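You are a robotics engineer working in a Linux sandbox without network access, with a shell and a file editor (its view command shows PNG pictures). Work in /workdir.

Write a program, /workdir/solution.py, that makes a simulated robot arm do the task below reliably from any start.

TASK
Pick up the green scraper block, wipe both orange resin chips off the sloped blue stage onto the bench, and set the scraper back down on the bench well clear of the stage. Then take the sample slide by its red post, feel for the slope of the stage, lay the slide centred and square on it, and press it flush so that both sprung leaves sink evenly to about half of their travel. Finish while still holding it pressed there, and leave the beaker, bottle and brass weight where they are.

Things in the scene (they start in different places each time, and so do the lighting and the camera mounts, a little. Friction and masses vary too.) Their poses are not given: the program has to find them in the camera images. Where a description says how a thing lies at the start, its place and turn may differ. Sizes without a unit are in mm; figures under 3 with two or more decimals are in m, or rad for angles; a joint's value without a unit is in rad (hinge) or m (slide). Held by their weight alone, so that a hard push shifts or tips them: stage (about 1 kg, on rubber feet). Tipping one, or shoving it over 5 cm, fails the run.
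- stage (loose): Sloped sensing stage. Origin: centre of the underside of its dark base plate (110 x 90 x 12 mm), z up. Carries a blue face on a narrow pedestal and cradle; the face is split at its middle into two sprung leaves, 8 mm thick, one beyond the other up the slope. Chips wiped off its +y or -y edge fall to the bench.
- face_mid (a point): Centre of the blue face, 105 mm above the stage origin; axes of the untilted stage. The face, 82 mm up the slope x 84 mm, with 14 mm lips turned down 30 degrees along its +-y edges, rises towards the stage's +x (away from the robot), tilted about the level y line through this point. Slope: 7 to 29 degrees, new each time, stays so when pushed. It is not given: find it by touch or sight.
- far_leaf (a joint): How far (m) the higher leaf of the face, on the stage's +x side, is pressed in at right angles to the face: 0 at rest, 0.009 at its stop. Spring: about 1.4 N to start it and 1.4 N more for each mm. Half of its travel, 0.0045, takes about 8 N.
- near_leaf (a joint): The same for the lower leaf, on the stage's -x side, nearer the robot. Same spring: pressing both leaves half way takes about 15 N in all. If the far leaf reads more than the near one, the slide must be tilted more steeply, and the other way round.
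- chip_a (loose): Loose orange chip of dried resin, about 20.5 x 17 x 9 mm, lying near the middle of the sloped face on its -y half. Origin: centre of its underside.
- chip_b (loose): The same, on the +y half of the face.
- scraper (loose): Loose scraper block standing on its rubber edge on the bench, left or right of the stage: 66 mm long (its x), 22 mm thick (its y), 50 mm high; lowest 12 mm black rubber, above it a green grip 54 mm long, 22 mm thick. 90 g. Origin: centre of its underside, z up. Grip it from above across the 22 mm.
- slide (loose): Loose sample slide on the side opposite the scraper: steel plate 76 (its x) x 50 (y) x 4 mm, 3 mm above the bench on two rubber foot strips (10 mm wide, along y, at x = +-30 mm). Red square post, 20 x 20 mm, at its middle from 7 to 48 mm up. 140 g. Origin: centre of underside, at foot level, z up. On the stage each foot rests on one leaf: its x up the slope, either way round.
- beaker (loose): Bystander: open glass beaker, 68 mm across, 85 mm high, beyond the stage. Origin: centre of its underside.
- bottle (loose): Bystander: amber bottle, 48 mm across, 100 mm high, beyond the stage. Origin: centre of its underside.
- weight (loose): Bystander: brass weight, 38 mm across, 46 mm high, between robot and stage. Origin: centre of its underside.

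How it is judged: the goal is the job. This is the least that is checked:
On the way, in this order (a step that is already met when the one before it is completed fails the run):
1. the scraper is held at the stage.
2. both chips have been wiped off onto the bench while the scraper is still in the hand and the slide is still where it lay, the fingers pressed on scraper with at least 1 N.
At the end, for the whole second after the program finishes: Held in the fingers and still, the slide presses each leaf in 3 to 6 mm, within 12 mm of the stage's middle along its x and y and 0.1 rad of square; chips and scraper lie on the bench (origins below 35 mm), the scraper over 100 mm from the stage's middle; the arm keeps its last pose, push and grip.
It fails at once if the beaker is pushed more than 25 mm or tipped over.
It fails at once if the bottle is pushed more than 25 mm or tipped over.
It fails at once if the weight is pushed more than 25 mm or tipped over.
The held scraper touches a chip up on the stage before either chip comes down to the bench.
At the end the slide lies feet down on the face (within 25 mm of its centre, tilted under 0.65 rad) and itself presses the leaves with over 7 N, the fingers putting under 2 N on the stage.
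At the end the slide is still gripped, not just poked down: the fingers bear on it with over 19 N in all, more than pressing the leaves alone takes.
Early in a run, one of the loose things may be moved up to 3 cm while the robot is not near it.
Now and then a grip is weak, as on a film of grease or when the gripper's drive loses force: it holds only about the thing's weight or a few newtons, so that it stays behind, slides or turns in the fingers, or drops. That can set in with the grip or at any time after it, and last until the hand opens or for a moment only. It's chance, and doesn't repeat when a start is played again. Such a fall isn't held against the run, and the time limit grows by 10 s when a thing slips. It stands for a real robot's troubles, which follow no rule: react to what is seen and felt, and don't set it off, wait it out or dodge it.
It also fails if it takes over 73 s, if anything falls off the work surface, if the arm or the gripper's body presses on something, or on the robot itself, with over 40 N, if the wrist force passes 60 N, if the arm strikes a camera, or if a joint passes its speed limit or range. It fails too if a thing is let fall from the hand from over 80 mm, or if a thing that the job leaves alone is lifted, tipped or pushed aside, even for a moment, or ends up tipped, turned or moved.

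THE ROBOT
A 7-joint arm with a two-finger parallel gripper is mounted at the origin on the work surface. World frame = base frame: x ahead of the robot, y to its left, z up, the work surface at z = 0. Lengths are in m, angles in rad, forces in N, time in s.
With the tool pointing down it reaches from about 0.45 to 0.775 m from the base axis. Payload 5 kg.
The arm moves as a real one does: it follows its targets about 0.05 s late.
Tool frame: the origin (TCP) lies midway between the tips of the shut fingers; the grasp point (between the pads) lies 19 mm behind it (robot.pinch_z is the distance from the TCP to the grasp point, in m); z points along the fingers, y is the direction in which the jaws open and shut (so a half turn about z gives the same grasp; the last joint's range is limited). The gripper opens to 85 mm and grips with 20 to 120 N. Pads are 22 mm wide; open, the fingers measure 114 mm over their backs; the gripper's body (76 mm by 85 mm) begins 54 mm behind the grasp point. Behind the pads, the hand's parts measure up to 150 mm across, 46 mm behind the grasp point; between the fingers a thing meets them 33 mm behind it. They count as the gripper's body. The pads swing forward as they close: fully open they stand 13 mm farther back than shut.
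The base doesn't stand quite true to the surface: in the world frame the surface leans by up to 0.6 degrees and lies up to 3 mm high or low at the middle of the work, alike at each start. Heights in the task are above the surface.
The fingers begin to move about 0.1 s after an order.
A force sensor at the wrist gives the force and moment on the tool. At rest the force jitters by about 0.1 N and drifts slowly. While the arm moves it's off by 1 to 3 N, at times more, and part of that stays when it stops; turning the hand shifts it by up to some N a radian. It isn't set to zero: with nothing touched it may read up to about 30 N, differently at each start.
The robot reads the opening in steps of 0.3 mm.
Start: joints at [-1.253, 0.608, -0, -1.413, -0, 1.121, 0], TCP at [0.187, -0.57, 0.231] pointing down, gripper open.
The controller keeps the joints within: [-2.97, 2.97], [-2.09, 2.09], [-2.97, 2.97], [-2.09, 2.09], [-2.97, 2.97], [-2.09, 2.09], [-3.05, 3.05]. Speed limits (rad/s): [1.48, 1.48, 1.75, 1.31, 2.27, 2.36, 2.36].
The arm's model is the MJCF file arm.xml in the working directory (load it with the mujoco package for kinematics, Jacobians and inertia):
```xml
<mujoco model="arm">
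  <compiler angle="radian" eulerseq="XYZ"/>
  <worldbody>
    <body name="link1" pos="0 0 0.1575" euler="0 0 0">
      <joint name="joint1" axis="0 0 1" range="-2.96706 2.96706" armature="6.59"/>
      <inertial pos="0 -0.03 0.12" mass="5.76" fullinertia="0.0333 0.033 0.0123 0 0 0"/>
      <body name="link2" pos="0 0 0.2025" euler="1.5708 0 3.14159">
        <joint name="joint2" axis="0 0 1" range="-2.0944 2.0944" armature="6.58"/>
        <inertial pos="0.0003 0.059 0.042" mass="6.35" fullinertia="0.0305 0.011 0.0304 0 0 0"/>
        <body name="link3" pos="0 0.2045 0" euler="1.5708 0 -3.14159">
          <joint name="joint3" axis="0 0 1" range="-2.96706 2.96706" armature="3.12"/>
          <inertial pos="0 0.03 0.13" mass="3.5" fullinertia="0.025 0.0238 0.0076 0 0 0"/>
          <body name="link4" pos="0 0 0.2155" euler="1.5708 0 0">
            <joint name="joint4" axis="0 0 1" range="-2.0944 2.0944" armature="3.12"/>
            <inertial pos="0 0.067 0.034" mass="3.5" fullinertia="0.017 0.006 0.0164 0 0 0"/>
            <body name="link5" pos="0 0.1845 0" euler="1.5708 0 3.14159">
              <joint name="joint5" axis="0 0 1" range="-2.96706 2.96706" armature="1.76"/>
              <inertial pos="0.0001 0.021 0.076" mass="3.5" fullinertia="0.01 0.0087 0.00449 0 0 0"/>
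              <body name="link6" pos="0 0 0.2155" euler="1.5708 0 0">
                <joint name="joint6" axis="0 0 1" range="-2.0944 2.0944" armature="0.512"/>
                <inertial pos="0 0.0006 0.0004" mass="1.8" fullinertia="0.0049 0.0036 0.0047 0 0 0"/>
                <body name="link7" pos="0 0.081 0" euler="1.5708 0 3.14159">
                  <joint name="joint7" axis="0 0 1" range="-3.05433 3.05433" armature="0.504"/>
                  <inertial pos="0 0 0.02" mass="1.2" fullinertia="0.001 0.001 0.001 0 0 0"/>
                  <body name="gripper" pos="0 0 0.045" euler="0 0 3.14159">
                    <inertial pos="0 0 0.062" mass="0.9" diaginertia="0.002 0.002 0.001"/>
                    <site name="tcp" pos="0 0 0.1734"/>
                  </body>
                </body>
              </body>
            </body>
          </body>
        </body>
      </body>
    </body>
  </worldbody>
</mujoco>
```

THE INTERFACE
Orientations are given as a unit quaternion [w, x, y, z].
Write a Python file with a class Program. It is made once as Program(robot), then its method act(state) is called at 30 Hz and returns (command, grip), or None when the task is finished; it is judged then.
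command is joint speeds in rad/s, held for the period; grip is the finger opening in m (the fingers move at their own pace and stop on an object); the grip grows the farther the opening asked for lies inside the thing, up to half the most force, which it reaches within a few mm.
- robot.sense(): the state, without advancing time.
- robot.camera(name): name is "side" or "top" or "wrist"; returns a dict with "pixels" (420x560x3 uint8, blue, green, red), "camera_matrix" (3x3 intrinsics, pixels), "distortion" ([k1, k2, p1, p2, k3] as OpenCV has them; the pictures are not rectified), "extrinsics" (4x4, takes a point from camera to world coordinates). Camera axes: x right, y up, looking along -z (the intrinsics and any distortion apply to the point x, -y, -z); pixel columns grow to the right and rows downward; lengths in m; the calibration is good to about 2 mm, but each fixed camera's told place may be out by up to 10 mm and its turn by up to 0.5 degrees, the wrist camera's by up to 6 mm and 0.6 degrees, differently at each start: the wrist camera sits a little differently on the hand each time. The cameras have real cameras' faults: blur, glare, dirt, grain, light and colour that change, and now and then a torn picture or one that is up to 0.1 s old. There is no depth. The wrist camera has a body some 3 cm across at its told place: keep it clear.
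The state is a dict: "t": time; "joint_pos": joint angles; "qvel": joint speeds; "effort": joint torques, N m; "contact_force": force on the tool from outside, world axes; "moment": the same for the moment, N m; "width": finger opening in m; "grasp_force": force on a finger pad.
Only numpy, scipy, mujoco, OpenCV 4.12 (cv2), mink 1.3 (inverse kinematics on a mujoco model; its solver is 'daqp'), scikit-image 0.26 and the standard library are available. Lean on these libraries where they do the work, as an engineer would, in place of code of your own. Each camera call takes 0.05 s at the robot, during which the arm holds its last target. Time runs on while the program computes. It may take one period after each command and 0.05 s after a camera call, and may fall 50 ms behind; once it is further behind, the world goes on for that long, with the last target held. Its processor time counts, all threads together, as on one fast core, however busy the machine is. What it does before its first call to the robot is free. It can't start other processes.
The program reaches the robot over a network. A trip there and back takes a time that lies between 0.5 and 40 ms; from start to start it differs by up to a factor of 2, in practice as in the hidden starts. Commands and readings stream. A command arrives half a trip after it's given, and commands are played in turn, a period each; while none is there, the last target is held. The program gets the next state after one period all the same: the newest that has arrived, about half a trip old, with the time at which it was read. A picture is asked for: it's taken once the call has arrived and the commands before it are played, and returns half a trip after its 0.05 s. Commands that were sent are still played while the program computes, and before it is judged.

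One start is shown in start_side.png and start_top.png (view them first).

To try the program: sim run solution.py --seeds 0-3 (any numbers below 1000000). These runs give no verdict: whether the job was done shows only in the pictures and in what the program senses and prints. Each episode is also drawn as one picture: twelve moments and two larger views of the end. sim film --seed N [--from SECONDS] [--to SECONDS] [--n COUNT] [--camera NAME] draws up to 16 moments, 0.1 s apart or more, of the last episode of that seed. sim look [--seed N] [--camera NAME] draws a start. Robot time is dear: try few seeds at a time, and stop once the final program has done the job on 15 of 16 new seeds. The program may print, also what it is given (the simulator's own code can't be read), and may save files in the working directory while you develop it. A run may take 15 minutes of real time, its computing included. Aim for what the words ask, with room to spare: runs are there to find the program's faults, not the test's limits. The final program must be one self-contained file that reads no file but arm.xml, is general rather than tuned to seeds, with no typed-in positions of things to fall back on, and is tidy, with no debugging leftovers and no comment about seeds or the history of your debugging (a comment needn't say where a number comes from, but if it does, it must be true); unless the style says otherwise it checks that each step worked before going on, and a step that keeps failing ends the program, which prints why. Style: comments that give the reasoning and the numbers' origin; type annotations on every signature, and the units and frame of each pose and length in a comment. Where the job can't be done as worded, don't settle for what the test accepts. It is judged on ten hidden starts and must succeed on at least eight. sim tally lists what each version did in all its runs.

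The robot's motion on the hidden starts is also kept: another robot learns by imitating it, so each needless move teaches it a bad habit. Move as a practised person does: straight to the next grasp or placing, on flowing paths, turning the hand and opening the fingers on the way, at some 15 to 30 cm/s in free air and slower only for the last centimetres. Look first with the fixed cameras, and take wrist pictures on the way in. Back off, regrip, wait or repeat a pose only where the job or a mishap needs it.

View /workdir/start_side.png

View /workdir/start_top.png

```bash
cd /workdir; ls -la; sim --help; sim run --help; sim look --help; sim film --help; nproc; python -V
```

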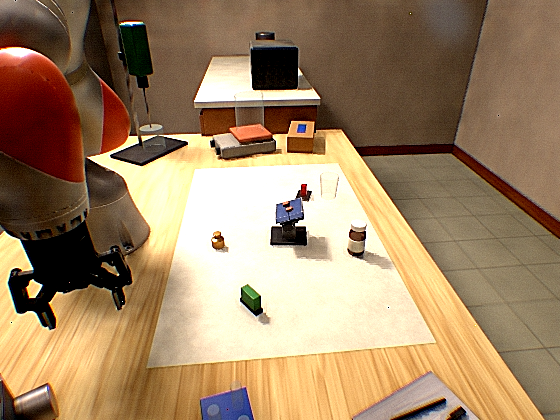

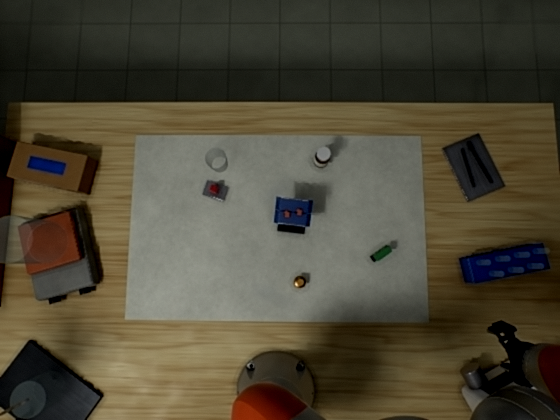

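```text
total 688
drwxr-xr-x  3 agent agent   4096 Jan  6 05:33 .
drwxr-xr-x 23 root  root    4096 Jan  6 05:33 ..
-rw-r--r--  1 agent agent   2247 Jan  1  1970 arm.xml
drwxr-xr-x  2 agent agent   4096 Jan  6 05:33 pics
-rw-r--r--  1 agent agent 407403 Jan  1  1970 start_side.png
-rw-r--r--  1 agent agent 277756 Jan  1  1970 start_top.png
usage: sim [-h] {run,look,film,tally} ...

positional arguments:
  {run,look,film,tally}

options:
  -h, --help            show this help message and exit
usage: sim run [-h] [--seeds SEEDS] [--film] program

positional arguments:
  program

options:
  -h, --help     show this help message and exit
  --seeds SEEDS
  --film
usage: sim look [-h] [--seed SEED] [--camera CAMERA]

options:
  -h, --help       show this help message and exit
  --seed SEED
  --camera CAMERA
usage: sim film [-h] [--seed SEED] [--from START] [--to STOP] [--n N]
                [--camera CAMERA]

options:
  -h, --help       show this help message and exit
  --seed SEED
  --from START
  --to STOP
  --n N
  --camera CAMERA
4
Python 3.13.15
```

```bash
cd /workdir; for s in 1 2 3; do sim look --seed $s; done; sim look --seed 1 --camera wrist; ls pics; sim tally
```

```text
picture: /workdir/pics/look_1.png
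picture: /workdir/pics/look_2.png
picture: /workdir/pics/look_3.png
picture: /workdir/pics/look_4.png
look_1.png
look_2.png
look_3.png
look_4.png
no runs yet
```

View /workdir/pics/look_1.png

View /workdir/pics/look_4.png

```bash
cd /workdir; mkdir -p d; cat > grab.py <<'E'
import numpy as np, pickle, time, os
class Program:
    def __init__(s, robot):
        s.r=robot
        d={n:robot.camera(n) for n in ("top","side","wrist")}
        d['top2']=robot.camera('top'); d['side2']=robot.camera('side')
        d['s']=robot.sense()
        k=len(os.listdir('d'))
        pickle.dump(d,open(f'd/g{k}.pkl','wb'))
        if k==0:
            np.set_printoptions(precision=4,suppress=True)
            print(robot.pinch_z,[a for a in dir(robot) if a[0]!='_'],d['s'])
            for n in ("top","side","wrist"): print(n,{a:b for a,b in d[n].items() if a!='pixels'})
    def act(s,st): return None
E
time sim run grab.py --seeds 0-11; ls d
```

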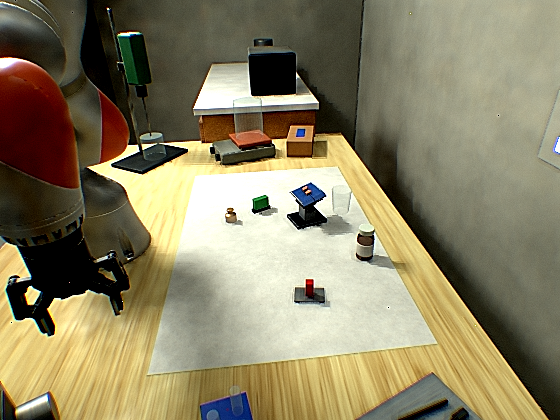

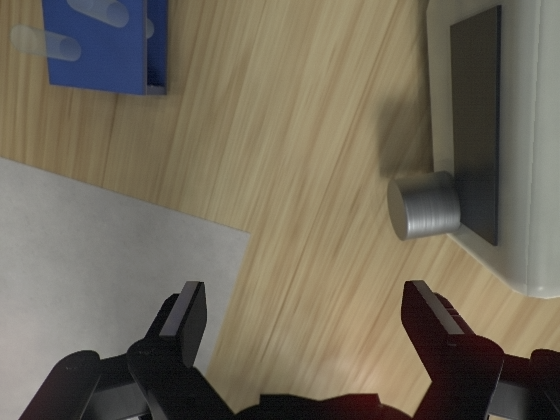

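```text
seed 0: ran (1.56 s)
  peaks (forces smoothed over 0.04 s; joint_speed as a share of its limit): {'wrist_N': 0.03, 'joint_speed': 0.0}
seed 1: ran (1.56 s)
  peaks (forces smoothed over 0.04 s; joint_speed as a share of its limit): {'wrist_N': 0.03, 'joint_speed': 0.0}
seed 2: ran (1.56 s)
  peaks (forces smoothed over 0.04 s; joint_speed as a share of its limit): {'wrist_N': 0.03, 'joint_speed': 0.0}
  printed:
    0.0187 ['MotionError', 'camera', 'pinch_z', 'sense'] {'t': 0.2583, 'joint_pos': array([-1.253 ,  0.6078,  0.    , -1.4132, -0.    ,  1.1206,  0.    ]), 'qvel': array([ 0.0014, -0.0011, -0.0002, -0.0011, -0.0013,  0.0002,  0.0006]), 'effort': array([  0.208 , -58.1578,  -0.3763,  23.9447,  -0.7562,  -0.0254,
            -0.1032]), 'contact_force': array([ -0.3719,  -4.1672, -16.5402]), 'moment': array([ 0.0911, -0.251 ,  0.0635]), 'grasp_force': 0.0, 'width': 0.085466}
    top {'camera_matrix': array([[384.58,   0.  , 279.5 ],
           [  0.  , 384.58, 209.5 ],
           [  0.  ,   0.  ,   1.  ]]), 'distortion': array([-0.05,  0.06,  0.  ,  0.  ,  0.  ]), 'extrinsics': array([[ 0.014 ,  0.9918, -0.1268,  0.4115],
           [-0.9996,  0.0171,  0.0238, -0.0067],
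           [ 0.0258,  0.1265,  0.9916,  1.2805],
           [ 0.    ,  0.    ,  0.    ,  1.    ]])}
    side {'camera_matrix': array([[377.475 ,   0.    , 287.9408],
           [  0.    , 377.0667, 210.025 ],
           [  0.    ,   0.    ,   1.    ]]), 'distortion': array([-0.0546,  0.0641,  0.0003, -0.    , -0.0207]), 'extrinsics': array([[ 0.9942,  0.0472, -0.0971,  0.4608],
           [-0.1075,  0.5178, -0.8487, -1.0062],
           [ 0.0102,  0.8542,  0.5198,  0.6846],
           [ 0.    ,  0.    ,  0.    ,  1.    ]])}
    wrist {'camera_matrix': array([[343.3938,   0.    , 282.1425],
           [  0.    , 342.9213, 208.2925],
           [  0.    ,   0.    ,   1.    ]]), 'distortion': array([-0.0554,  0.0626, -0.0004,  0.0016, -0.0214]), 'extrinsics': array([[-0.9498,  0.2967,  0.0994,  0.2258],
           [-0.3129, -0.8996, -0.3046, -0.644 ],
           [-0.0009, -0.3204,  0.9473,  0.3754],
           [ 0.    ,  0.    ,  0.    ,  1.    ]])}
seed 3: ran (1.57 s)
  peaks (forces smoothed over 0.04 s; joint_speed as a share of its limit): {'wrist_N': 0.03, 'joint_speed': 0.0}
seed 4: ran (1.57 s)
  peaks (forces smoothed over 0.04 s; joint_speed as a share of its limit): {'wrist_N': 0.03, 'joint_speed': 0.0}
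seed 5: ran (1.57 s)
  peaks (forces smoothed over 0.04 s; joint_speed as a share of its limit): {'wrist_N': 0.03, 'joint_speed': 0.0}
seed 6: ran (1.57 s)
  peaks (forces smoothed over 0.04 s; joint_speed as a share of its limit): {'wrist_N': 0.03, 'joint_speed': 0.0}
seed 7: ran (1.57 s)
  peaks (forces smoothed over 0.04 s; joint_speed as a share of its limit): {'wrist_N': 0.03, 'joint_speed': 0.0}
seed 8: ran (1.56 s)
  peaks (forces smoothed over 0.04 s; joint_speed as a share of its limit): {'wrist_N': 0.03, 'joint_speed': 0.0}
seed 9: ran (1.56 s)
  peaks (forces smoothed over 0.04 s; joint_speed as a share of its limit): {'wrist_N': 0.03, 'joint_speed': 0.0}
seed 10: ran (1.57 s)
  peaks (forces smoothed over 0.04 s; joint_speed as a share of its limit): {'wrist_N': 0.03, 'joint_speed': 0.0}
seed 11: ran (1.56 s)
  peaks (forces smoothed over 0.04 s; joint_speed as a share of its limit): {'wrist_N': 0.03, 'joint_speed': 0.0}
12 run
g0.pkl
g1.pkl
g10.pkl
g11.pkl
g2.pkl
g3.pkl
g4.pkl
g5.pkl
g6.pkl
g7.pkl
g8.pkl
g9.pkl

real	0m17.667s
user	0m0.026s
sys	0m0.004s
```

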